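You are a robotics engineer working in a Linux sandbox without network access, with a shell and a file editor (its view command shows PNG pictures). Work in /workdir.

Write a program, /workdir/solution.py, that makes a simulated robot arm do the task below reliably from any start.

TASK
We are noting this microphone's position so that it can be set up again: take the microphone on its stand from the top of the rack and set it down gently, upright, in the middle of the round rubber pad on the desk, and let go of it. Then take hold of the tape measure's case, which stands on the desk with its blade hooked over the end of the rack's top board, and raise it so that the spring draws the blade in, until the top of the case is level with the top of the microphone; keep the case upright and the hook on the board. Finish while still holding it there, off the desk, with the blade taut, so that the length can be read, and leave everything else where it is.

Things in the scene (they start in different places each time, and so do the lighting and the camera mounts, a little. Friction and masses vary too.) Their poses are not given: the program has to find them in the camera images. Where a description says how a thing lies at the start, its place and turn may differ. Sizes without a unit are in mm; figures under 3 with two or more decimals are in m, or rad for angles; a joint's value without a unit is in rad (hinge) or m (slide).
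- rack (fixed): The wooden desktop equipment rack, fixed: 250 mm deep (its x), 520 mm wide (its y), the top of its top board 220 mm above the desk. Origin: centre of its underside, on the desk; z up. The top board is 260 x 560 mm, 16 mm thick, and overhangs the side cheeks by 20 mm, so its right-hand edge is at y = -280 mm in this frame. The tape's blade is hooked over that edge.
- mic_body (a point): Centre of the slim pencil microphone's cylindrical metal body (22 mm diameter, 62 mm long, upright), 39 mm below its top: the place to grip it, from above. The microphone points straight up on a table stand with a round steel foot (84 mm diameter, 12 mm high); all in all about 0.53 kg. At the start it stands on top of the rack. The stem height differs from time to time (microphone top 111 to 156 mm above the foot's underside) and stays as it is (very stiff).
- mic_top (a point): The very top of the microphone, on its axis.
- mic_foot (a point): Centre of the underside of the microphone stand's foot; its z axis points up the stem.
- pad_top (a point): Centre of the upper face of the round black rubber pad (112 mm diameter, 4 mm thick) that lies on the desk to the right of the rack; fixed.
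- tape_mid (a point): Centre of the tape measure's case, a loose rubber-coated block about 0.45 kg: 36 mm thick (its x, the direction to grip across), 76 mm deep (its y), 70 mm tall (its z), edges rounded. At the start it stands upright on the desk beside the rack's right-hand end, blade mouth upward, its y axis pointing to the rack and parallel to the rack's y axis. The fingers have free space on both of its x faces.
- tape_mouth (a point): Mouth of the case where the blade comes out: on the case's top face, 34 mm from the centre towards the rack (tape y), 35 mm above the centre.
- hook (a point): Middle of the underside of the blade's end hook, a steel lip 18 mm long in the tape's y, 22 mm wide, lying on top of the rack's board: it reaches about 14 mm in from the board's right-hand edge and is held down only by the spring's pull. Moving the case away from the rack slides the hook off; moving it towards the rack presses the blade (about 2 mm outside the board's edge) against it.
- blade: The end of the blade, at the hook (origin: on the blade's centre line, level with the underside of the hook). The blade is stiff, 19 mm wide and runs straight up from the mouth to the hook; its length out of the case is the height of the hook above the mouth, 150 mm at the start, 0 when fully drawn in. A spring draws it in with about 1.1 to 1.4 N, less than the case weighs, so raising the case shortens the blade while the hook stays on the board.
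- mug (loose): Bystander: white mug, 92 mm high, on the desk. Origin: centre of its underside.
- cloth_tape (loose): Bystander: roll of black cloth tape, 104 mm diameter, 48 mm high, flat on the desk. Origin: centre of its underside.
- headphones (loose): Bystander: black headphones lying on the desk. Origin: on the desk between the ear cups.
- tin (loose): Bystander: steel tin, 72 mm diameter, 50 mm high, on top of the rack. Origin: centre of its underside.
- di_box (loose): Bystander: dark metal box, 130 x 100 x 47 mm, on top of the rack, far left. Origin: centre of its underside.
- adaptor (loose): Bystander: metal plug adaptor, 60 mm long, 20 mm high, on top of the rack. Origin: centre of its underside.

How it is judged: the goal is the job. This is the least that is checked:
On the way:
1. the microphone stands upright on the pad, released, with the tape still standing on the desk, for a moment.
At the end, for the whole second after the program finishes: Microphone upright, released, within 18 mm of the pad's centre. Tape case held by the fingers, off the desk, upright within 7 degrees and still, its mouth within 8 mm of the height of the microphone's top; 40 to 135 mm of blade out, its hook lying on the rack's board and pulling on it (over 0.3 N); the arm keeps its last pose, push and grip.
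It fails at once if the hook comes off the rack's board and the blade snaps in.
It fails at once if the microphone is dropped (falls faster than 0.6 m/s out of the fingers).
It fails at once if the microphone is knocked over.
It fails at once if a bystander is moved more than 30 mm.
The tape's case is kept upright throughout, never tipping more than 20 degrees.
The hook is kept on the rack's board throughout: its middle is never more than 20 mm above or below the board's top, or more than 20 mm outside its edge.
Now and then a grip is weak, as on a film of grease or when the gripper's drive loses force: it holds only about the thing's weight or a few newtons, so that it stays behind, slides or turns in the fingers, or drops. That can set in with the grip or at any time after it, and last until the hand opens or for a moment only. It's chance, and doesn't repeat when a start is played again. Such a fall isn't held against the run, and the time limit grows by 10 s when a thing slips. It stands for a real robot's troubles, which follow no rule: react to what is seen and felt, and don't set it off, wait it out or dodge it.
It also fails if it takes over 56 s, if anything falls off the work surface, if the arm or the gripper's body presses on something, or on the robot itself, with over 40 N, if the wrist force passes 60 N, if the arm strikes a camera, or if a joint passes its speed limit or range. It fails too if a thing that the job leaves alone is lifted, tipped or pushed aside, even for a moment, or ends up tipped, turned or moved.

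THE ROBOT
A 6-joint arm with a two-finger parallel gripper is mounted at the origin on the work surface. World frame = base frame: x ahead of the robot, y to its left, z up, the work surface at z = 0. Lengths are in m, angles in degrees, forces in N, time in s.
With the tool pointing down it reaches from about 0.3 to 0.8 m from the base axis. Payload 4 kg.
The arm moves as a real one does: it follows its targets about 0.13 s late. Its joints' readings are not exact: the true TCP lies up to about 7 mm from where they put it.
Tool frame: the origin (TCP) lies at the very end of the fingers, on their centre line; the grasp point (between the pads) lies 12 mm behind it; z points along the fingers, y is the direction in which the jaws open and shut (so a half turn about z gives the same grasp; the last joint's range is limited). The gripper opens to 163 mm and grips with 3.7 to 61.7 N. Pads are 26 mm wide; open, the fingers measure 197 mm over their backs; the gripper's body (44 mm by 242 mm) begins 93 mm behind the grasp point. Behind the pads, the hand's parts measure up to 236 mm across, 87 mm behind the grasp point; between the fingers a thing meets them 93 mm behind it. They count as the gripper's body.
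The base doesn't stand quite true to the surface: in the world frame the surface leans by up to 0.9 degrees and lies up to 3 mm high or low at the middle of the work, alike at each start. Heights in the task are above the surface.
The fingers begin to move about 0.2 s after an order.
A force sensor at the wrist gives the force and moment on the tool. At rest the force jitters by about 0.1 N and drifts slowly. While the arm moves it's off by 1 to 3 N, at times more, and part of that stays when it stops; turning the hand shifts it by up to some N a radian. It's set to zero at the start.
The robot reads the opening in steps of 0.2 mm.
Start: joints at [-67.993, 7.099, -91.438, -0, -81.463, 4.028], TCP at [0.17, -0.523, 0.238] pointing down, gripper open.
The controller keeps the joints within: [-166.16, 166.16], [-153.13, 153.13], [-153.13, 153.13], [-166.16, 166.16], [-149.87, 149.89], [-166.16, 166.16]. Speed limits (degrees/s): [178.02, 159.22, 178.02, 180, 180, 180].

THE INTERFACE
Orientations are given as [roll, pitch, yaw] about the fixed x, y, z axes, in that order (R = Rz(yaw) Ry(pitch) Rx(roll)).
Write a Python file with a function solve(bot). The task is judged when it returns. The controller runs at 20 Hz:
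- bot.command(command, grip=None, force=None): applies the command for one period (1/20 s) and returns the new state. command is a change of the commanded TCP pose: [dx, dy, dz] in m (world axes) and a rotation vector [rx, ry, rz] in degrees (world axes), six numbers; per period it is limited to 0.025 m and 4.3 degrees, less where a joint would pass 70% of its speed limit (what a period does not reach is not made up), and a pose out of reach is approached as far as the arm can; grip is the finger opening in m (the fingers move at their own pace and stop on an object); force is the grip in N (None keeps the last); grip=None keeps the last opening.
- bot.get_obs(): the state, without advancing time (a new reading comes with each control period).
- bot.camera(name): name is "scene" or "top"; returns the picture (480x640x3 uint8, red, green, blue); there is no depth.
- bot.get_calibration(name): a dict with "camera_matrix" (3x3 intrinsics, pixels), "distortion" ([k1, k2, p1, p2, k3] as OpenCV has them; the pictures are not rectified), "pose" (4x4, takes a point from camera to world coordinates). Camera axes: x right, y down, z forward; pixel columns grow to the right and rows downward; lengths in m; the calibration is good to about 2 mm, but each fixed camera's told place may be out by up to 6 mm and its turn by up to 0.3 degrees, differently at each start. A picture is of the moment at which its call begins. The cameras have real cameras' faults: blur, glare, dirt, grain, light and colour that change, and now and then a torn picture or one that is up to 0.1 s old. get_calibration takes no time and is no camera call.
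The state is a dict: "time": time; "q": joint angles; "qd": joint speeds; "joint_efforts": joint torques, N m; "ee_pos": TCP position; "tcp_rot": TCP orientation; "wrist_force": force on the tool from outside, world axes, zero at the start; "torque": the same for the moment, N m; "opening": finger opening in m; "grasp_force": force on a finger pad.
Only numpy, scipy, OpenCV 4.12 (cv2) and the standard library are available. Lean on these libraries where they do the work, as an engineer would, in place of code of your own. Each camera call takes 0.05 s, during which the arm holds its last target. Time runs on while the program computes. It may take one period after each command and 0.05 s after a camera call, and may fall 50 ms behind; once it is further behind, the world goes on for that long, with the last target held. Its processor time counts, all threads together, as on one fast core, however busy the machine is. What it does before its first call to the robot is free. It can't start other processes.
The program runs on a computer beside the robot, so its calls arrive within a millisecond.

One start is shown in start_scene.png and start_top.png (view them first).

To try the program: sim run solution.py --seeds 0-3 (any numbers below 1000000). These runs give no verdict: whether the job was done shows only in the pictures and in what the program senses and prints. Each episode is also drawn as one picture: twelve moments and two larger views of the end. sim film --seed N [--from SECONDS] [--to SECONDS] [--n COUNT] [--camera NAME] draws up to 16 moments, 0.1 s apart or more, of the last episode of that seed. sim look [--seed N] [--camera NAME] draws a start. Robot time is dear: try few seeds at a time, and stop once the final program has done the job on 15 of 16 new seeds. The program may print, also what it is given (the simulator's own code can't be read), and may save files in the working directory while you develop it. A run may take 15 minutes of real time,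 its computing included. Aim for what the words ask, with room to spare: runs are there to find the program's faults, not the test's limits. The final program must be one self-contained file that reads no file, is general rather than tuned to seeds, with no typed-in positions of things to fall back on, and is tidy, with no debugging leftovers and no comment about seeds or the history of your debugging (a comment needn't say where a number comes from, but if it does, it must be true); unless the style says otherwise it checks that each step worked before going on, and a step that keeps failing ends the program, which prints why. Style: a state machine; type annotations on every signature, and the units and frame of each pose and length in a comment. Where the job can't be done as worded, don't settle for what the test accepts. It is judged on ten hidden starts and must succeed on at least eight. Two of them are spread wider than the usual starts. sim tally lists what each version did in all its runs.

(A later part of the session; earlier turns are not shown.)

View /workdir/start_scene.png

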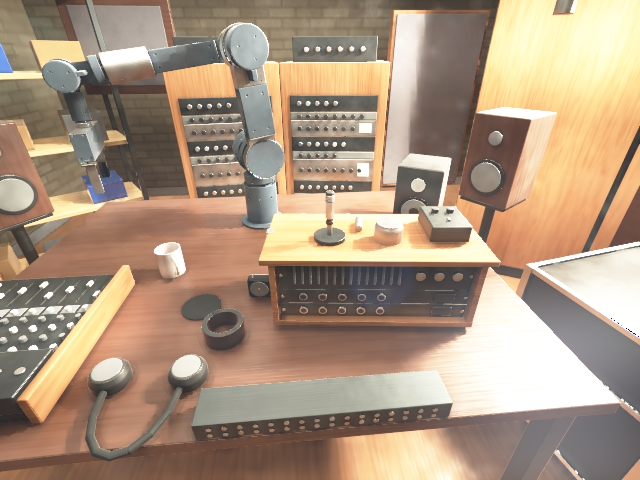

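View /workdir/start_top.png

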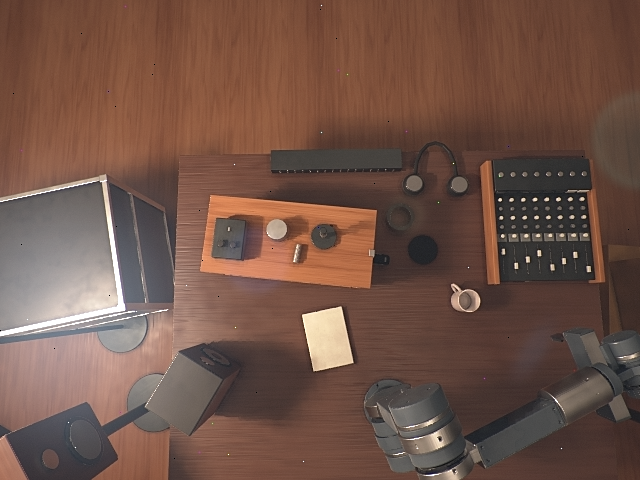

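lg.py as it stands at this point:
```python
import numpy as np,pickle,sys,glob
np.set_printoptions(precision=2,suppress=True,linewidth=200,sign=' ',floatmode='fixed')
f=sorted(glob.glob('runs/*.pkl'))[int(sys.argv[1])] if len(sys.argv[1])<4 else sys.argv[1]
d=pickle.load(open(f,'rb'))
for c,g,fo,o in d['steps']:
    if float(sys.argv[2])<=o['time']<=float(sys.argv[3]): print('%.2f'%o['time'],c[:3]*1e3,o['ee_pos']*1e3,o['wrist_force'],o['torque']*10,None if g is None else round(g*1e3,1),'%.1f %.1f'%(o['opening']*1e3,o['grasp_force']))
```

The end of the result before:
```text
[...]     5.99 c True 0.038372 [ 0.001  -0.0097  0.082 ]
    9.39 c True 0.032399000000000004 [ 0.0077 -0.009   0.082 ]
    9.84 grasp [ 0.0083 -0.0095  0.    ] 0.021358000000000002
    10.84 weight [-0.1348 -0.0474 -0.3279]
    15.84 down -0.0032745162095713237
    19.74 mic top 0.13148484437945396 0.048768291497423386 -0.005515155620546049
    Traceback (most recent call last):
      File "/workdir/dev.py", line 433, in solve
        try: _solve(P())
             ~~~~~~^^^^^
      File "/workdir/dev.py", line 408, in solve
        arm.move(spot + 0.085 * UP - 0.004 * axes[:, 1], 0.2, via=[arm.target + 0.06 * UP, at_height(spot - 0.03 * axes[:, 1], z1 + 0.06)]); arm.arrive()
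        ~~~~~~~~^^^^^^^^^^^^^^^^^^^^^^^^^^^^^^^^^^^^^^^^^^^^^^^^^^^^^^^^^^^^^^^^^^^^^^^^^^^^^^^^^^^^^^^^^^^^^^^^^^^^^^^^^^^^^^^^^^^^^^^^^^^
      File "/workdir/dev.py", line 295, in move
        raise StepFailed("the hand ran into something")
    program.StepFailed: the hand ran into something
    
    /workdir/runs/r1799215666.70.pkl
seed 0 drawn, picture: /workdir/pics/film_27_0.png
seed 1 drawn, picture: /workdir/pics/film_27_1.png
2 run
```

```bash
cd /workdir; python3 lg.py runs/r1799215667.53.pkl 4.6 22 | awk 'NR<150 || NR>205'
```

```bash
cd /workdir; python3 lg.py runs/r1799215666.70.pkl 5.6 22 | awk 'NR<16 || NR>60 && NR<150 || NR>175 && NR <200 || NR>265'
```

View /workdir/pics/film_27_1.png

```text
4.61 [ 0.00  0.00  0.00] [ 522.01  243.40  293.13] [-0.79 -0.12 -0.12] [-0.28  0.08  0.06] 64.6 66.1 0.0
4.66 [ 0.00  0.00  0.00] [ 522.02  243.40  293.13] [-0.71 -0.22 -0.07] [-0.21  0.28  0.01] 63.1 66.1 0.0
4.71 [ 0.00  0.00  0.00] [ 522.02  243.41  293.13] [-0.77 -0.22 -0.12] [-0.10  0.38  0.01] 61.6 66.1 0.0
4.76 [ 0.00  0.00  0.00] [ 522.03  243.41  293.13] [-0.75 -0.19 -0.27] [-0.14  0.29 -0.01] 60.1 66.1 0.0
4.81 [ 0.00  0.00  0.00] [ 522.03  243.41  293.13] [-0.83 -0.28 -0.17] [-0.09  0.50  0.07] 58.6 65.0 0.0
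4.86 [ 0.00  0.00  0.00] [ 522.03  243.41  293.13] [-0.81 -0.18 -0.25] [-0.26  0.31  0.00] 57.1 63.7 0.0
4.91 [ 0.00  0.00  0.00] [ 522.03  243.41  293.13] [-0.60 -0.21 -0.27] [-0.15  0.17  0.09] 55.6 62.3 0.0
4.96 [ 0.00  0.00  0.00] [ 522.03  243.41  293.13] [-0.75 -0.14 -0.17] [-0.14  0.29 -0.02] 54.1 60.8 0.0
5.01 [ 0.00  0.00  0.00] [ 522.03  243.41  293.13] [-0.72 -0.21 -0.20] [-0.18  0.41 -0.26] 52.6 59.4 0.0
5.06 [ 0.00  0.00  0.00] [ 522.04  243.41  293.13] [-0.75 -0.15 -0.27] [-0.09  0.34  0.02] 51.1 57.9 0.0
5.11 [ 0.00  0.00  0.00] [ 522.03  243.41  293.13] [-0.80 -0.26 -0.02] [-0.26  0.18  0.07] 49.6 56.3 0.0
5.16 [ 0.00  0.00  0.00] [ 522.03  243.42  293.13] [-0.88 -0.22 -0.22] [-0.32  0.40  0.12] 48.1 54.8 0.0
5.21 [ 0.00  0.00  0.00] [ 522.04  243.41  293.13] [-0.73 -0.18 -0.23] [-0.05  0.22  0.09] 46.6 53.4 0.0
5.26 [ 0.00  0.00  0.00] [ 522.04  243.41  293.13] [-0.74 -0.21 -0.13] [-0.16  0.35 -0.07] 45.1 51.9 0.0
5.31 [ 0.00  0.00  0.00] [ 522.03  243.41  293.13] [-0.77 -0.19 -0.23] [-0.15  0.43 -0.04] 43.6 50.3 0.0
5.36 [ 0.00  0.00  0.00] [ 522.03  243.42  293.13] [-0.78 -0.15  0.01] [-0.19  0.24  0.10] 42.1 48.9 0.0
5.41 [ 0.00  0.00  0.00] [ 522.03  243.41  293.13] [-0.77 -0.10 -0.14] [-0.05  0.28 -0.01] 40.6 47.4 0.0
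5.46 [ 0.00  0.00  0.00] [ 522.03  243.41  293.13] [-0.82 -0.35 -0.17] [-0.01  0.45  0.08] 39.1 45.8 0.0
5.51 [ 0.00  0.00  0.00] [ 522.04  243.41  293.13] [-0.77 -0.18 -0.07] [-0.12  0.26 -0.09] 37.6 44.3 0.0
5.56 [ 0.00  0.00  0.00] [ 522.03  243.41  293.13] [-0.69 -0.21 -0.09] [-0.11  0.33 -0.05] 36.1 42.9 0.0
5.61 [ 0.00  0.00  0.00] [ 522.03  243.41  293.13] [-0.69 -0.13 -0.06] [-0.11  0.45  0.04] 34.6 41.4 0.0
5.66 [ 0.00  0.00  0.00] [ 522.03  243.41  293.13] [-0.61 -0.18 -0.19] [-0.05  0.22  0.06] 33.1 39.8 0.0
5.71 [ 0.00  0.00  0.00] [ 522.04  243.42  293.13] [-0.71 -0.21 -0.10] [-0.12  0.26  0.14] 31.6 38.4 0.0
5.76 [ 0.00  0.00  0.00] [ 522.04  243.42  293.11] [-0.69 -0.28 -0.10] [-0.28  0.27  0.11] 30.1 36.9 0.0
5.81 [ 0.00  0.00  0.00] [ 522.04  243.41  293.02] [-0.65  0.01 -0.14] [-0.21  0.26  0.15] 28.6 35.3 0.0
5.86 [ 0.00  0.00  0.00] [ 522.03  243.41  292.93] [-0.71 -0.09 -0.15] [-0.01  0.15  0.01] 27.1 33.8 0.0
5.91 [ 0.00  0.00  0.00] [ 522.03  243.41  292.84] [-0.68 -0.13 -0.19] [-0.17  0.41  0.15] 25.6 32.4 0.0
5.96 [ 0.00  0.00  0.00] [ 522.03  243.41  292.79] [-0.70 -0.05 -0.28] [-0.29  0.31 -0.05] 24.1 31.0 0.0
6.01 [ 0.00  0.00  0.00] [ 522.03  243.41  292.76] [-0.75 -0.07 -0.11] [-0.12  0.17 -0.04] 22.6 29.3 0.0
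6.06 [ 0.00  0.00  0.00] [ 522.03  243.41  292.76] [-0.68 -0.13 -0.14] [-0.03  0.18  0.07] 21.1 27.9 0.0
6.11 [ 0.00  0.00  0.00] [ 522.03  243.41  292.76] [-0.72 -0.21 -0.05] [-0.26  0.25  0.14] 19.6 26.4 0.0
6.16 [ 0.00  0.00  0.00] [ 522.03  243.41  292.76] [-0.67 -0.10 -0.15] [-0.27  0.33  0.01] 18.1 24.8 0.0
6.21 [ 0.00  0.00  0.00] [ 522.03  243.41  292.76] [-0.73 -0.14 -0.23] [-0.28  0.23 -0.13] 16.6 23.3 0.0
6.26 [ 0.00  0.00  0.00] [ 522.04  243.43  292.76] [-0.82  0.55 -0.22] [ 1.67  0.22 -0.04] 15.1 21.9 2.8
6.31 [ 0.00  0.00  0.00] [ 522.05  243.43  292.76] [-1.28  0.34 -0.23] [ 1.19  1.53  0.15] 26.0 21.9 5.0
6.36 [ 0.00  0.00  0.00] [ 522.05  243.43  292.76] [-1.16  0.36 -0.18] [ 1.13  1.08  0.04] None 21.9 5.0
6.41 [ 0.00  0.00  0.00] [ 522.05  243.43  292.76] [-1.15  0.42 -0.14] [ 1.26  1.32 -0.01] 66.0 21.9 5.0
6.46 [ 0.00  0.00  0.00] [ 522.04  243.43  292.76] [-1.19  0.31 -0.18] [ 1.31  1.18  0.31] None 21.9 5.0
6.51 [ 0.00  0.00  0.00] [ 522.05  243.42  292.76] [-0.84 -0.17 -0.16] [-0.20  0.35  0.13] None 24.3 0.0
6.56 [ 0.00  0.00  0.00] [ 522.05  243.42  292.76] [-0.67 -0.25 -0.27] [-0.18  0.26  0.16] None 25.3 0.0
6.61 [ 0.00  0.00  0.00] [ 522.05  243.42  292.76] [-0.62  0.01 -0.31] [-0.16  0.33 -0.06] None 30.0 0.0
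6.66 [ 0.00  0.00  0.00] [ 522.05  243.43  292.76] [-0.72 -0.03 -0.11] [-0.01  0.13 -0.05] None 38.2 0.0
6.71 [ 0.00  0.00  0.00] [ 522.05  243.42  292.76] [-0.58 -0.09 -0.09] [-0.10  0.52  0.15] None 47.2 0.0
6.76 [ 0.00  0.00  0.00] [ 522.05  243.42  292.76] [-0.84 -0.22  0.06] [-0.31  0.43  0.21] None 57.0 0.0
6.81 [ 0.00  0.00  0.00] [ 522.05  243.42  292.76] [-0.62 -0.60 -0.22] [-0.19  0.33  0.33] None 62.8 0.0
6.86 [ 0.00 -0.00  0.00] [ 522.05  243.42  292.76] [-0.33 -0.29  0.55] [-0.03  0.29  0.29] None 65.0 0.0
6.91 [ 0.00  0.00  0.00] [ 522.05  243.42  292.76] [-1.32  0.41  0.84] [-0.13  0.29  0.26] None 65.7 0.0
6.96 [ 0.00  0.00  0.00] [ 522.05  243.42  292.76] [-1.14 -0.46  0.50] [-0.11  0.26  0.18] None 65.9 0.0
7.01 [ 0.00  0.00  0.00] [ 522.05  243.42  292.76] [-0.81 -0.33  0.49] [-0.09  0.17 -0.01] None 65.9 0.0
7.06 [ 0.00  0.00  0.00] [ 522.05  243.42  292.76] [-0.98 -0.26  0.69] [-0.02  0.24  0.10] None 66.1 0.0
7.11 [ 0.00 -0.00  0.00] [ 522.05  243.42  292.73] [-0.86  0.73  0.71] [-0.01  0.19 -0.04] None 66.1 0.0
7.16 [ 0.00  0.00  0.00] [ 522.05  243.42  292.66] [ 0.05  1.43  1.94] [-0.13  0.13 -0.07] None 66.1 0.0
7.21 [ 0.00  0.00  0.00] [ 522.05  243.42  292.57] [-0.73  0.42  0.34] [-0.05  0.10  0.09] None 66.1 0.0
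7.26 [ 0.00 -0.00  0.00] [ 522.05  243.42  292.49] [-0.60  0.84 -0.48] [-0.10  0.29 -0.08] None 66.1 0.0
7.31 [ 0.00  0.00  0.00] [ 522.05  243.42  292.43] [-0.13  0.27  0.17] [-0.03  0.15 -0.15] None 66.1 0.0
7.36 [ 0.00  0.00  0.00] [ 522.07  243.38  292.39] [ 0.09 -0.05  0.69] [-0.16  0.10  0.08] None 66.1 0.0
7.41 [ 0.00  0.00  0.00] [ 522.08  243.38  292.35] [-0.84  0.97  0.41] [-0.06  0.18  0.03] None 66.1 0.0
7.46 [ 0.00  0.00  0.00] [ 522.05  243.44  292.30] [-0.47  1.29  0.15] [-0.27 -0.01  0.12] None 66.1 0.0
7.51 [ 0.00  0.00  0.00] [ 522.04  243.47  292.25] [-0.61  0.58 -0.22] [ 0.10  0.04 -0.02] None 66.1 0.0
7.56 [ 0.00 -0.00  0.00] [ 522.03  243.49  292.20] [ 0.23  0.75 -0.38] [ 0.06  0.07  0.08] None 66.1 0.0
7.61 [ 0.00 -0.00  0.00] [ 522.03  243.49  292.14] [-0.33  0.12 -0.80] [-0.07  0.24  0.00] None 66.1 0.0
7.66 [ 0.00  0.00  0.00] [ 522.03  243.49  292.08] [-0.78 -0.33 -0.13] [ 0.17 -0.01  0.19] None 66.1 0.0
7.71 [ 0.00 -0.00  0.00] [ 522.03  243.49  292.02] [-0.45  1.13 -0.19] [ 0.11  0.10  0.04] None 66.1 0.0
7.76 [ 0.00  0.00  0.00] [ 522.02  243.50  291.96] [-0.53  0.62  0.83] [ 0.05 -0.06 -0.02] None 66.1 0.0
7.81 [ 0.00  0.00  0.00] [ 522.02  243.49  291.90] [ 0.61  0.80 -0.42] [-0.03 -0.05 -0.05] None 66.1 0.0
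7.86 [ 0.00  0.00  0.00] [ 522.02  243.49  291.85] [ 0.85  0.25  1.22] [-0.21 -0.04  0.04] None 66.1 0.0
7.91 [ 0.00  0.00  0.00] [ 522.02  243.49  291.79] [-0.25  1.70  1.13] [ 0.01  0.19 -0.22] None 66.1 0.0
7.96 [ 0.00  0.00  0.00] [ 522.02  243.49  291.74] [-0.28  0.36 -0.09] [-0.18  0.05  0.01] None 66.1 0.0
8.01 [ 0.00  0.00  0.00] [ 522.02  243.49  291.69] [-0.42 -0.55 -0.23] [-0.07  0.10 -0.03] None 66.1 0.0
8.06 [ 0.00  0.00  0.00] [ 522.02  243.49  291.66] [ 0.21  0.48 -0.44] [ 0.15 -0.10 -0.07] None 66.1 0.0
8.11 [ 0.00  0.00  0.00] [ 522.02  243.49  291.63] [ 0.07  0.02  0.47] [ 0.01  0.02 -0.06] None 66.1 0.0
8.16 [ 0.00  0.00  0.00] [ 522.02  243.49  291.62] [-0.34 -0.08  0.04] [-0.11  0.02 -0.04] None 66.1 0.0
8.21 [ 0.00  0.00  0.00] [ 522.02  243.49  291.61] [-0.44  0.26  0.35] [-0.16  0.06 -0.14] None 66.1 0.0
8.26 [ 0.00  0.00  0.00] [ 522.03  243.50  291.62] [ 0.29 -0.24  0.05] [-0.03  0.10 -0.00] None 66.1 0.0
8.31 [ 0.00  0.00  0.00] [ 522.12  243.55  291.78] [-0.17 -0.24  0.16] [-0.10  0.18  0.01] None 66.1 0.0
8.36 [ 0.00  0.00  0.00] [ 522.26  243.62  292.02] [-0.09 -0.60  0.25] [ 0.06 -0.14 -0.03] None 66.1 0.0
8.41 [ 0.00  0.00  0.00] [ 522.24  243.61  292.27] [-0.18 -0.22  0.28] [-0.19  0.19 -0.12] None 66.1 0.0
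8.46 [ 0.00  0.00  0.00] [ 522.23  243.61  292.46] [-0.14 -0.03  0.27] [-0.13 -0.12 -0.03] 64.6 66.1 0.0
8.51 [ 0.00  0.00  0.00] [ 522.22  243.60  292.58] [-0.04  0.17  0.08] [ 0.01  0.10  0.07] 63.1 66.1 0.0
8.56 [ 0.00  0.00  0.00] [ 522.19  243.59  292.64] [ 0.08 -0.07  0.20] [-0.24  0.11 -0.08] 61.6 66.1 0.0
8.61 [ 0.00  0.00  0.00] [ 522.16  243.57  292.67] [-0.05 -0.22  0.04] [-0.21 -0.00 -0.12] 60.1 66.1 0.0
8.66 [ 0.00  0.00  0.00] [ 522.13  243.55  292.69] [-0.04 -0.24 -0.09] [ 0.10 -0.11 -0.08] 58.6 65.0 0.0
8.71 [ 0.00  0.00  0.00] [ 522.10  243.54  292.71] [ 0.03 -0.24  0.17] [ 0.02 -0.01  0.02] 57.1 63.7 0.0
8.76 [ 0.00  0.00  0.00] [ 522.09  243.53  292.74] [ 0.14  0.05  0.13] [ 0.10  0.04  0.01] 55.6 62.3 0.0
8.81 [ 0.00  0.00  0.00] [ 522.08  243.52  292.76] [ 0.03 -0.13  0.08] [-0.11 -0.08  0.06] 54.1 60.8 0.0
8.86 [ 0.00  0.00  0.00] [ 522.08  243.52  292.78] [-0.01 -0.09 -0.07] [-0.17  0.12  0.07] 52.6 59.4 0.0
8.91 [ 0.00  0.00  0.00] [ 522.07  243.52  292.79] [-0.02 -0.17  0.13] [-0.08  0.11  0.08] 51.1 57.9 0.0
8.96 [ 0.00  0.00  0.00] [ 522.06  243.51  292.80] [ 0.11 -0.10  0.13] [-0.01  0.15  0.16] 49.6 56.3 0.0
9.01 [ 0.00  0.00  0.00] [ 522.06  243.51  292.81] [-0.01 -0.04  0.10] [-0.02  0.02 -0.16] 48.1 54.8 0.0
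9.06 [ 0.00  0.00  0.00] [ 522.05  243.51  292.81] [-0.08 -0.03  0.07] [-0.24  0.12  0.02] 46.6 53.4 0.0
9.11 [ 0.00  0.00  0.00] [ 522.05  243.51  292.81] [-0.11 -0.15  0.11] [-0.13  0.10 -0.20] 45.1 51.9 0.0
9.16 [ 0.00  0.00  0.00] [ 522.05  243.51  292.82] [ 0.03 -0.04  0.09] [ 0.03  0.23  0.14] 43.6 50.3 0.0
9.21 [ 0.00  0.00  0.00] [ 522.04  243.50  292.82] [-0.14 -0.20  0.03] [-0.12  0.03 -0.24] 42.1 48.9 0.0
9.26 [ 0.00  0.00  0.00] [ 522.04  243.50  292.82] [-0.12 -0.12  0.10] [-0.01  0.05 -0.09] 40.6 47.4 0.0
9.31 [ 0.00  0.00  0.00] [ 522.04  243.50  292.82] [-0.02 -0.23  0.12] [-0.11  0.00  0.18] 39.1 45.8 0.0
9.36 [ 0.00  0.00  0.00] [ 522.04  243.50  292.82] [-0.07  0.03  0.06] [-0.10  0.04 -0.12] 37.6 44.3 0.0
9.41 [ 0.00  0.00  0.00] [ 522.04  243.50  292.83] [-0.08 -0.02  0.13] [-0.12  0.00  0.08] 36.1 42.9 0.0
9.46 [ 0.00  0.00  0.00] [ 522.04  243.50  292.82] [ 0.00 -0.05  0.10] [-0.12 -0.13  0.04] 34.6 41.4 0.0
9.51 [ 0.00  0.00  0.00] [ 522.04  243.50  292.83] [ 0.02 -0.02  0.02] [-0.13  0.00 -0.06] 33.1 39.8 0.0
9.56 [ 0.00  0.00  0.00] [ 522.04  243.50  292.83] [ 0.07  0.05  0.15] [-0.16 -0.05 -0.02] 31.6 38.4 0.0
9.61 [ 0.00  0.00  0.00] [ 522.04  243.50  292.83] [ 0.05 -0.13  0.09] [ 0.05  0.10 -0.08] 30.1 36.9 0.0
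9.66 [ 0.00  0.00  0.00] [ 522.04  243.50  292.82] [-0.01 -0.20  0.05] [-0.08 -0.03  0.00] 28.6 35.3 0.0
9.71 [ 0.00  0.00  0.00] [ 522.04  243.50  292.83] [ 0.02 -0.03  0.02] [-0.11  0.09  0.09] 27.1 33.8 0.0
9.76 [ 0.00  0.00  0.00] [ 522.04  243.50  292.83] [-0.05 -0.20  0.10] [-0.23  0.14  0.06] 25.6 32.4 0.0
9.81 [ 0.00  0.00  0.00] [ 522.04  243.50  292.82] [-0.08 -0.19  0.10] [ 0.02 -0.07 -0.06] 24.1 31.0 0.0
9.86 [ 0.00  0.00  0.00] [ 522.04  243.50  292.83] [-0.21 -0.10  0.01] [-0.20  0.16  0.26] 22.6 29.3 0.0
9.91 [ 0.00  0.00  0.00] [ 522.04  243.50  292.83] [-0.08 -0.19  0.08] [ 0.00  0.02  0.01] 21.1 27.9 0.0
9.96 [ 0.00  0.00  0.00] [ 522.04  243.50  292.83] [ 0.03 -0.17  0.14] [-0.05  0.17  0.05] 19.6 26.4 0.0
10.01 [ 0.00  0.00  0.00] [ 522.04  243.50  292.82] [-0.02 -0.13  0.14] [-0.01 -0.07 -0.11] 18.1 24.8 0.0
10.06 [ 0.00  0.00  0.00] [ 522.04  243.50  292.83] [ 0.18  0.01  0.15] [-0.05 -0.19  0.01] 16.6 23.3 0.0
10.11 [ 0.00  0.00  0.00] [ 522.00  243.49  292.82] [-1.14  0.22  0.49] [ 0.34  2.29 -0.02] 15.1 21.9 2.8
10.16 [ 0.00  0.00  0.00] [ 521.98  243.48  292.83] [-0.09  0.91  0.10] [ 1.89  0.58  0.03] 26.0 21.9 5.0
10.21 [ 0.00  0.00  0.00] [ 521.98  243.48  292.83] [-0.09  0.86  0.00] [ 1.64  0.68 -0.04] None 21.9 5.0
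10.26 [ 0.00  0.00  0.00] [ 521.97  243.48  292.83] [-0.60  0.88  0.24] [ 1.93  1.86 -0.04] 0.0 21.4 25.0
10.31 [ 0.00  0.00  0.00] [ 521.97  243.48  292.83] [-0.50  0.72  0.08] [ 1.73  1.67  0.04] None 21.4 25.0
10.36 [ 0.00  0.00  0.00] [ 521.98  243.47  292.83] [ 0.04 -0.18  0.13] [ 0.01 -0.01  0.00] None 24.1 0.0
10.56 [ 0.00  0.00  0.00] [ 521.96  243.47  292.82] [-0.33  0.25  0.34] [ 0.53  1.17 -0.02] None 21.4 25.0
10.61 [ 0.00  0.00  0.00] [ 521.97  243.47  292.83] [-0.28  0.13  0.16] [ 0.43  1.10  0.05] None 21.4 25.0
10.66 [ 0.00  0.00  0.44] [ 521.97  243.46  292.83] [-0.07  0.11  0.27] [ 0.55  1.22  0.12] None 21.4 25.0
10.71 [ 0.00  0.00  1.53] [ 521.96  243.46  292.83] [ 0.41  0.34 -1.60] [ 1.12 -0.06  0.14] None 21.4 25.0
10.76 [ 0.00 -0.00  2.75] [ 521.77  243.36  292.94] [-0.05 -0.23 -5.77] [ 0.13 -0.45  0.00] None 21.4 25.0
10.81 [ 0.00  0.00  3.50] [ 521.37  243.14  293.61] [-0.34 -0.63 -6.43] [ 0.18  0.36 -0.03] None 21.4 25.0
10.86 [ 0.00  0.00  3.57] [ 521.09  242.99  295.41] [-0.54 -0.51 -6.83] [-0.20  0.44  0.00] None 21.4 25.0
10.91 [ 0.00  0.00  3.50] [ 521.20  243.04  298.41] [ 0.87 -0.60 -6.68] [ 0.05  0.27  0.08] None 21.4 25.0
10.96 [ 0.00  0.00  2.75] [ 521.58  243.26  302.14] [ 1.08  0.05 -6.64] [ 0.11  0.11 -0.02] None 21.4 25.0
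11.01 [ 0.00 -0.00  1.53] [ 522.05  243.52  305.97] [ 0.18 -0.22 -5.72] [ 0.09  0.11  0.06] None 21.4 25.0
11.06 [ 0.00  0.00  0.44] [ 522.48  243.75  309.24] [ 0.61  0.30 -5.14] [-0.04  0.11  0.00] None 21.4 25.0
11.11 [ 0.00  0.00  0.00] [ 522.77  243.91  311.43] [ 0.06 -0.52 -5.62] [ 0.22 -0.06 -0.04] None 21.4 25.0
11.16 [ 0.00  0.00  0.00] [ 522.79  243.92  312.39] [-0.33  0.32 -5.66] [ 0.18 -0.15  0.07] None 21.4 25.0
11.21 [ 0.00  0.00  0.00] [ 522.56  243.80  312.46] [-0.33  0.32 -6.67] [-0.08  0.32 -0.16] None 21.4 25.0
11.26 [ 0.00  0.00  0.00] [ 522.40  243.71  312.48] [-0.32 -0.31 -6.01] [-0.03  0.20  0.09] None 21.4 25.0
11.31 [ 0.00  0.00  0.00] [ 522.35  243.68  312.48] [-0.26 -0.07 -6.17] [ 0.09  0.21 -0.17] None 21.4 25.0
11.36 [ 0.00  0.00  0.00] [ 522.34  243.67  312.47] [-0.30 -0.01 -6.27] [ 0.17  0.12  0.00] None 21.4 25.0
11.56 [-0.09 -0.76  0.09] [ 522.31  243.66  312.48] [-0.23 -0.09 -6.24] [-0.02  0.12 -0.00] None 21.4 25.0
11.61 [-0.33 -2.86  0.35] [ 522.30  243.65  312.63] [-0.35 -0.12 -6.43] [ 0.09  0.24 -0.10] None 21.4 25.0
11.66 [-0.67 -5.87  0.71] [ 522.26  243.52  313.18] [-0.00  0.60 -5.60] [ 1.39  0.20  0.05] None 21.4 25.0
11.71 [-1.04 -9.15  1.10] [ 522.07  241.84  313.82] [ 0.09  1.74 -5.55] [ 3.13 -0.35  0.03] None 21.4 25.0
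11.76 [ -1.36 -11.99   1.45] [ 521.60  237.29  314.30] [ 0.70  1.61 -5.35] [ 3.27 -0.26  0.02] None 21.4 25.0
11.81 [ -1.57 -13.79   1.66] [ 520.59  229.28  314.82] [-0.34  1.74 -5.55] [ 3.37 -0.36  0.05] None 21.4 25.0
11.86 [ -1.62 -14.23   1.72] [ 519.09  218.13  315.69] [-1.34  0.05 -5.65] [ 2.04 -0.09 -0.02] None 21.4 25.0
11.91 [ -1.62 -14.23   1.72] [ 517.35  205.02  317.16] [ 1.56  0.48 -5.17] [ 0.80  0.13 -0.05] None 21.4 25.0
11.96 [ -1.62 -14.23   1.71] [ 515.61  191.00  319.17] [ 1.80 -0.29 -6.81] [ 0.48  0.14 -0.13] None 21.4 25.0
12.01 [ -1.62 -14.23   1.71] [ 513.95  176.71  321.44] [-0.20 -0.81 -7.22] [ 0.06  0.17 -0.19] None 21.4 25.0
12.06 [ -1.62 -14.23   1.71] [ 512.36  162.39  323.69] [-0.02  1.35 -6.98] [ 0.21 -0.02  0.02] None 21.4 25.0
12.11 [ -1.62 -14.23   1.70] [ 510.80  148.11  325.76] [ 0.45 -0.32 -5.92] [ 0.20 -0.01  0.05] None 21.4 25.0
12.16 [ -1.62 -14.23   1.69] [ 509.22  133.86  327.62] [ 0.50  0.35 -7.25] [ 0.09  0.12  0.29] None 21.4 25.0
12.21 [ -1.62 -14.23   1.68] [ 507.62  119.64  329.33] [ 0.40 -1.40 -5.02] [ 0.02  0.14 -0.14] None 21.4 25.0
12.26 [ -1.62 -14.23   1.66] [ 506.00  105.42  330.95] [-0.15  2.41 -5.90] [ 0.17  0.26  0.10] None 21.4 25.0
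12.31 [ -1.62 -14.24   1.63] [ 504.37   91.21  332.56] [ 0.67 -0.08 -5.95] [ 0.18  0.19  0.07] None 21.4 25.0
15.31 [-0.00 -0.00 -0.75] [483.68 -94.91  85.63] [-0.34 -0.05 -6.06] [ 0.09  0.01 -0.20] None 21.4 25.0
15.36 [-0.00 -0.00 -0.75] [483.56 -94.89  84.70] [ 0.25 -0.32 -6.08] [ 0.16  0.20  0.07] None 21.4 25.0
15.41 [-0.00 -0.00 -0.75] [483.51 -94.89  83.85] [ 0.07 -0.37 -5.43] [ 0.05  0.19 -0.15] None 21.4 25.0
15.46 [-0.00 -0.00 -0.75] [483.53 -94.89  83.09] [ 0.24  0.38 -5.55] [ 0.29  0.27 -0.14] None 21.4 25.0
15.51 [-0.00 -0.00 -0.75] [483.56 -94.89  82.37] [-0.07 -0.15 -5.77] [ 0.12  0.17 -0.00] None 21.4 25.0
15.56 [-0.00 -0.00 -0.75] [483.59 -94.89  81.65] [-0.02 -0.57 -5.78] [-0.03  0.23  0.07] None 21.4 25.0
15.61 [-0.00 -0.00 -0.75] [483.61 -94.90  80.93] [ 0.45 -0.22 -5.81] [ 0.16  0.07 -0.06] None 21.4 25.0
15.66 [-0.00 -0.00 -0.75] [483.61 -94.90  80.19] [ 0.91 -0.24 -6.19] [ 0.24 -0.01  0.11] None 21.4 25.0
15.71 [-0.00 -0.00 -0.75] [483.61 -94.89  79.44] [ 0.73  0.20 -5.34] [ 0.19  0.13 -0.01] None 21.4 25.0
15.76 [-0.00 -0.00 -0.75] [483.60 -94.89  78.69] [ 0.90  0.17 -5.85] [ 0.15 -0.04 -0.11] None 21.4 25.0
15.81 [-0.00 -0.00 -0.75] [483.59 -94.89  77.93] [ 0.19  0.13 -5.72] [ 0.02  0.09 -0.09] None 21.4 25.0
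15.86 [-0.00 -0.00 -0.75] [483.58 -94.89  77.17] [ 0.19  0.28 -6.00] [ 0.19  0.20 -0.04] None 21.4 25.0
15.91 [-0.00 -0.00 -0.75] [483.58 -94.89  76.41] [ 0.25  0.63 -6.11] [ 0.35  0.13 -0.02] None 21.4 25.0
15.96 [-0.00 -0.00 -0.75] [483.58 -94.89  75.66] [ 0.15  0.48 -5.99] [ 0.27 -0.11  0.18] None 21.4 25.0
16.01 [-0.00 -0.00 -0.75] [483.58 -94.89  74.91] [-0.20  0.37 -5.39] [ 0.23 -0.05 -0.12] None 21.4 25.0
16.06 [-0.00 -0.00 -0.75] [483.58 -94.89  74.16] [ 0.46 -0.01 -5.69] [ 0.25  0.17  0.03] None 21.4 25.0
16.11 [-0.00 -0.00 -0.75] [483.79 -95.05  73.61] [ 0.23 -2.36  3.63] [-5.27  1.46  0.04] None 21.4 25.0
16.16 [ 0.36 -0.80  2.78] [483.88 -95.26  73.48] [-4.27  1.84 19.68] [ 3.69  9.83 -0.24] None 21.5 25.0
16.21 [ 0.00  0.00  0.00] [483.88 -95.26  73.48] [-4.33  1.69 19.64] [ 3.57  9.58  0.10] None 21.5 25.0
16.26 [ 0.00  0.00  0.00] [483.88 -95.26  73.48] [-4.17  1.80 19.68] [ 3.47  9.53 -0.07] None 21.5 25.0
16.31 [ 0.00  0.00  0.00] [483.88 -95.26  73.48] [-4.26  1.55 19.70] [ 3.38  9.76 -0.16] None 21.5 25.0
16.36 [ 0.00  0.00  0.00] [483.86 -95.26  73.48] [-3.27  1.66 19.04] [ 3.39  7.75 -0.25] None 21.5 25.0
16.41 [ 0.00  0.00  0.00] [483.86 -95.26  73.48] [-3.40  1.57 19.05] [ 3.47  7.70 -0.16] 50.0 21.5 25.0
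16.46 [ 0.00  0.00  0.00] [483.86 -95.26  73.48] [-3.30  1.51 19.07] [ 3.33  7.71 -0.00] 50.0 21.5 25.0
16.51 [ 0.00  0.00  0.00] [483.86 -95.26  73.48] [-3.40  1.62 18.99] [ 3.36  7.68 -0.12] 50.0 21.5 25.0
16.56 [ 0.00  0.00  0.00] [483.86 -95.26  73.48] [-3.13  1.46 18.72] [ 3.12  6.95 -0.14] 50.0 21.5 25.0
16.61 [ 0.00  0.00  0.00] [483.70 -95.23  73.29] [ 0.21  0.14  0.07] [ 0.15 -0.07  0.03] 50.0 25.7 0.0
16.66 [ 0.00  0.00  0.00] [483.64 -95.23  73.25] [-0.56  0.27 -0.32] [ 0.04  0.30 -0.04] 50.0 33.7 0.0
16.71 [ 0.00  0.00  0.00] [483.64 -95.23  73.25] [-0.45  0.36 -0.44] [ 0.09  0.57  0.01] 50.0 42.7 0.0
16.76 [ 0.00  0.00  0.00] [483.65 -95.23  73.26] [-0.44  0.36 -0.37] [ 0.03  0.31  0.00] 50.0 47.4 0.0
16.81 [ 0.00  0.00  0.60] [483.66 -95.23  73.27] [-0.14  0.33 -0.20] [-0.08  0.16 -0.06] None 49.1 0.0
16.86 [ 0.00  0.00  2.16] [483.36 -95.20  73.28] [ 0.29 -0.07  0.04] [-0.11  0.09  0.02] None 49.8 0.0
16.91 [ 0.00  0.00  4.13] [482.66 -95.12  73.38] [ 0.45 -0.15 -0.65] [ 0.02 -0.06 -0.06] None 50.0 0.0
16.96 [ 0.00  0.00  5.78] [481.92 -95.04  74.48] [-0.19 -0.60 -1.16] [-0.01  0.12 -0.17] None 50.0 0.0
17.01 [ 0.00 -0.00  6.52] [481.51 -95.00  77.46] [ 0.28 -0.82 -0.76] [-0.10  0.09 -0.17] None 50.0 0.0
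17.06 [-0.00  0.00  6.52] [481.66 -95.12  82.53] [ 0.42 -1.10 -0.28] [-0.03  0.00 -0.04] None 50.0 0.0
17.11 [-0.00  0.00  6.52] [482.38 -95.33  89.27] [ 0.05  0.52  1.36] [ 0.07  0.19 -0.15] None 50.0 0.0
17.16 [ 0.00  0.00  6.52] [483.36 -95.55  96.86] [-0.32  1.28  0.84] [ 0.04  0.10  0.03] None 50.0 0.0
17.21 [ 0.00  0.00  6.52] [484.21 -95.73 104.56] [ 0.35 -0.55 -0.78] [-0.06 -0.02 -0.09] None 50.0 0.0
17.26 [ 0.00  0.00  6.52] [484.69 -95.84 111.89] [-0.04 -0.43  0.11] [-0.00  0.00  0.15] None 50.0 0.0
17.31 [-0.00  0.00  6.52] [484.80 -95.90 118.71] [-1.08 -0.00 -0.36] [-0.02  0.18  0.07] None 50.0 0.0
17.36 [ 0.00 -0.00  5.78] [484.67 -95.92 125.12] [-0.46 -0.71 -0.49] [ 0.05  0.16  0.07] None 50.0 0.0
17.41 [ 0.00  0.00  4.13] [484.52 -95.93 131.22] [-0.24 -0.09 -0.96] [-0.17  0.11 -0.02] None 50.0 0.0
17.46 [ 0.00  0.00  2.16] [484.58 -95.96 136.80] [-0.09  0.01 -0.72] [ 0.04  0.05 -0.14] None 50.0 0.0
17.51 [ 0.00  0.00  0.60] [484.86 -96.01 141.40] [ 0.11  0.25 -0.78] [-0.02  0.17  0.04] None 50.0 0.0
17.56 [ 0.00  0.00  0.00] [485.14 -96.05 144.46] [-0.27  0.72 -0.80] [ 0.08  0.21 -0.02] 0.0 50.0 0.0
17.61 [ 0.00  0.00  0.00] [485.11 -96.01 145.84] [ 0.12  0.52 -0.14] [-0.06 -0.04  0.04] 0.0 50.0 0.0
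17.66 [ 0.00  0.00  0.00] [484.70 -95.80 145.93] [-0.53  0.47 -0.73] [ 0.06  0.41 -0.12] 0.0 50.0 0.0
17.71 [ 0.00  0.00  0.00] [484.45 -95.73 145.93] [-0.59 -0.03 -0.60] [ 0.08  0.19 -0.18] 0.0 50.0 0.0
17.76 [ 0.00  0.00  0.00] [484.35 -95.71 145.93] [-0.29  0.11 -0.41] [ 0.03  0.26 -0.09] 0.0 45.8 0.0
17.81 [ 0.00  0.00  0.00] [484.30 -95.68 145.93] [-0.15  0.16 -0.45] [ 0.04  0.25  0.03] 0.0 37.8 0.0
17.86 [ 0.00  0.00  0.00] [484.27 -95.66 145.93] [-0.06  0.31 -0.56] [-0.10  0.04  0.06] 0.0 28.6 0.0
17.91 [ 0.00  0.00  0.00] [484.26 -95.64 145.93] [-0.19  0.22 -0.49] [-0.01  0.14  0.14] 0.0 19.0 0.0
17.96 [ 0.00  0.00  0.00] [484.25 -95.63 145.92] [-0.09  0.16 -0.48] [ 0.02  0.12 -0.05] 0.0 9.2 0.0
18.01 [ 0.00  0.00  0.00] [484.25 -95.62 145.92] [-0.14  0.13 -0.30] [ 0.01  0.24  0.13] 0.0 3.3 0.0
18.06 [ 0.00  0.00  0.00] [484.25 -95.61 145.92] [-0.06  0.10 -0.53] [ 0.07 -0.03  0.02] 0.0 1.1 0.0
18.11 [ 0.00  0.00 -0.23] [484.25 -95.60 145.92] [-0.02  0.19 -0.45] [-0.05  0.16  0.00] None 0.5 0.0
18.16 [ 0.00  0.00 -0.79] [484.25 -95.60 145.92] [-0.09  0.14 -0.33] [ 0.07 -0.01  0.12] None 0.5 0.0
18.21 [-0.00  0.00 -1.36] [484.25 -95.59 145.91] [-0.28  0.17 -0.41] [ 0.22  0.20 -0.17] None 0.5 0.0
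18.26 [ 0.00 -0.00 -1.61] [484.20 -95.59 145.74] [-0.14 -0.00 -0.28] [ 0.03  0.07  0.12] None 0.5 0.0
18.31 [ 0.00  0.00 -1.61] [484.36 -95.61 145.25] [-0.03 -0.15  0.26] [ 0.05  0.42  0.00] None 0.5 0.0
18.36 [ 0.00  0.00 -1.36] [484.97 -95.68 144.11] [ 0.25 -0.21  0.90] [-0.12 -0.00 -0.07] None 0.5 0.0
18.41 [ 0.00  0.00 -0.79] [485.03 -95.68 142.33] [-0.03 -0.12  0.63] [ 0.02 -0.17 -0.04] None 0.5 0.0
18.46 [ 0.00  0.00 -0.23] [484.55 -95.62 140.33] [-0.07 -0.23  0.02] [ 0.00 -0.29  0.11] None 0.5 0.0
18.51 [ 0.00  0.00  0.00] [483.95 -95.55 138.63] [-0.10  0.15 -0.25] [-0.10 -0.10 -0.08] None 0.5 0.0
18.56 [ 0.00  0.00  0.00] [483.57 -95.51 137.60] [-0.54  0.09  0.54] [-0.11 -0.17  0.09] None 0.5 0.0
18.61 [ 0.00  0.00  0.00] [483.51 -95.50 137.23] [-0.03  0.10 -0.03] [ 0.08 -0.13 -0.02] None 0.5 0.0
18.66 [-0.00 -0.00 -0.60] [483.66 -95.52 137.23] [ 0.27  0.07 -0.11] [-0.14 -0.05 -0.05] None 0.5 0.0
18.71 [-0.00 -0.00 -0.60] [483.87 -95.54 137.23] [ 0.16  0.21  0.24] [ 0.08 -0.12  0.15] None 0.5 0.0
18.76 [-0.00 -0.00 -0.60] [484.16 -95.58 137.19] [ 0.04  0.05  0.35] [ 0.23  0.12  0.14] None 0.5 0.0
18.81 [-0.00 -0.00 -0.60] [484.32 -95.60 136.93] [ 0.34  0.55  0.31] [ 0.15  0.11  0.03] None 0.5 0.0
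18.86 [-0.00 -0.00 -0.60] [484.30 -95.60 136.41] [ 0.18  0.54  0.01] [ 0.03 -0.08  0.19] None 0.5 0.0
18.91 [-0.00 -0.00 -0.60] [484.18 -95.58 135.70] [ 0.54 -0.17  0.05] [-0.04 -0.12 -0.13] None 0.5 0.0
18.96 [-0.00 -0.00 -0.60] [484.06 -95.57 134.92] [ 0.36  0.06  0.02] [-0.16 -0.15 -0.05] None 0.5 0.0
19.01 [-0.00 -0.00 -0.60] [483.97 -95.55 134.16] [ 0.02 -0.47 -0.36] [-0.14 -0.05 -0.04] None 0.5 0.0
19.06 [-0.00 -0.00 -0.60] [483.92 -95.55 133.46] [ 0.13 -0.34  0.12] [-0.00 -0.14 -0.09] None 0.5 0.0
19.11 [-0.00 -0.00 -0.60] [483.91 -95.55 132.81] [ 0.10 -0.33  0.13] [-0.03 -0.05  0.02] None 0.5 0.0
19.16 [-0.00 -0.00 -0.60] [483.93 -95.55 132.21] [-0.13 -0.10  0.23] [-0.11 -0.14  0.08] None 0.5 0.0
19.21 [-0.00 -0.00 -0.60] [483.95 -95.55 131.62] [-0.09  0.15  0.26] [ 0.18  0.01  0.06] None 0.5 0.0
19.26 [-0.00 -0.00 -0.60] [483.96 -95.55 131.04] [-0.31  0.17 -0.03] [-0.12 -0.04 -0.00] None 0.5 0.0
19.31 [-0.00 -0.00 -0.60] [483.97 -95.55 130.45] [-0.25 -0.02 -0.13] [ 0.10  0.18  0.05] None 0.5 0.0
19.36 [-0.00 -0.00 -0.60] [483.97 -95.55 129.86] [-0.27 -0.25 -0.76] [-0.11 -0.00 -0.12] None 0.5 0.0
19.41 [-0.00 -0.00 -0.60] [483.97 -95.55 129.26] [-0.12 -0.09 -0.37] [-0.04 -0.08 -0.02] None 0.5 0.0
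19.46 [-0.00 -0.00 -0.60] [483.97 -95.55 128.66] [-0.16  0.13 -0.07] [ 0.06 -0.04 -0.09] None 0.5 0.0
19.51 [-0.00 -0.00 -0.60] [483.96 -95.55 128.05] [ 0.24 -0.14  0.15] [-0.09 -0.04  0.00] None 0.5 0.0
19.56 [-0.00 -0.00 -0.60] [483.96 -95.55 127.44] [ 0.43 -0.04  0.05] [ 0.01 -0.13 -0.07] None 0.5 0.0
19.61 [-0.00 -0.00 -0.60] [483.96 -95.55 126.84] [ 0.45  0.55 -0.28] [ 0.11 -0.19 -0.00] None 0.5 0.0
19.66 [-0.00 -0.00 -0.60] [483.96 -95.55 126.24] [ 0.03  0.62  0.24] [ 0.16  0.06  0.08] None 0.5 0.0
19.71 [-0.00 -0.00 -0.60] [483.96 -95.55 125.64] [ 0.03  0.04  0.36] [ 0.26 -0.11 -0.05] None 0.5 0.0
19.76 [-0.00 -0.00 -0.60] [483.96 -95.55 125.04] [ 0.01  0.07  0.22] [ 0.02 -0.14 -0.08] None 0.5 0.0
19.81 [-0.00 -0.00 -0.60] [483.96 -95.55 124.44] [ 0.24  0.01  0.02] [ 0.00  0.05 -0.10] None 0.5 0.0
19.86 [-0.00 -0.00 -0.60] [483.96 -95.55 123.84] [-0.05 -0.20 -0.08] [-0.01 -0.03 -0.01] None 0.5 0.0
19.91 [-0.00 -0.00 -0.60] [483.96 -95.55 123.24] [ 0.01 -0.12  0.13] [ 0.13 -0.12  0.06] None 0.5 0.0
19.96 [-0.00 -0.00 -0.60] [483.96 -95.55 122.64] [ 0.09 -0.06  0.50] [ 0.06  0.02 -0.21] None 0.5 0.0
20.01 [-0.00 -0.00 -0.60] [483.96 -95.55 122.04] [ 0.07  0.20 -0.05] [-0.23  0.02 -0.01] None 0.5 0.0
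20.06 [-0.00 -0.00 -0.60] [483.96 -95.55 121.44] [ 0.23  0.11 -0.18] [-0.02 -0.08  0.11] None 0.5 0.0
20.11 [-0.00 -0.00 -0.60] [483.96 -95.55 120.84] [ 0.53 -0.21  0.14] [-0.01 -0.14  0.02] None 0.5 0.0
20.16 [-0.00 -0.00 -0.60] [483.96 -95.55 120.24] [ 0.20 -0.17  0.23] [ 0.07 -0.17 -0.05] None 0.5 0.0
20.21 [-0.00 -0.00 -0.60] [483.96 -95.55 119.64] [-0.13  0.18  0.29] [-0.14  0.07 -0.25] None 0.5 0.0
20.26 [-0.00 -0.00 -0.60] [483.96 -95.55 119.04] [ 0.22  0.04  0.16] [-0.11 -0.27 -0.03] None 0.5 0.0
20.31 [-0.00 -0.00 -0.60] [484.00 -95.56 118.50] [-0.50  0.46  4.92] [ 0.26  1.60  0.02] None 0.5 2.6
20.36 [ 0.21 -0.50  2.29] [484.05 -95.57 118.34] [-2.20  0.58 14.28] [ 1.24  4.87  0.02] None 0.5 7.0
20.41 [ 0.00  0.03  0.74] [484.05 -95.59 118.34] [-2.15  1.19 14.79] [ 2.36  4.71 -0.02] None 0.5 7.2
20.46 [ 0.01  0.17  2.72] [484.04 -95.66 118.34] [-1.74  2.50 14.66] [ 5.60  4.19 -0.23] None 0.5 7.2
20.51 [ 0.09  1.04  5.24] [483.89 -95.61 118.40] [ 1.58  1.14  9.64] [ 2.84 -3.07 -0.12] None 0.5 4.9
20.56 [ 0.26  3.20  7.09] [482.93 -95.48 119.10] [ 0.62  0.09 -1.33] [-0.12 -0.30 -0.17] None 0.5 0.0
20.61 [ -0.91  -4.46 -14.00] [481.08 -95.17 121.54] [-0.00  0.37 -1.03] [ 0.14  1.00  0.02] None 0.5 0.0
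```

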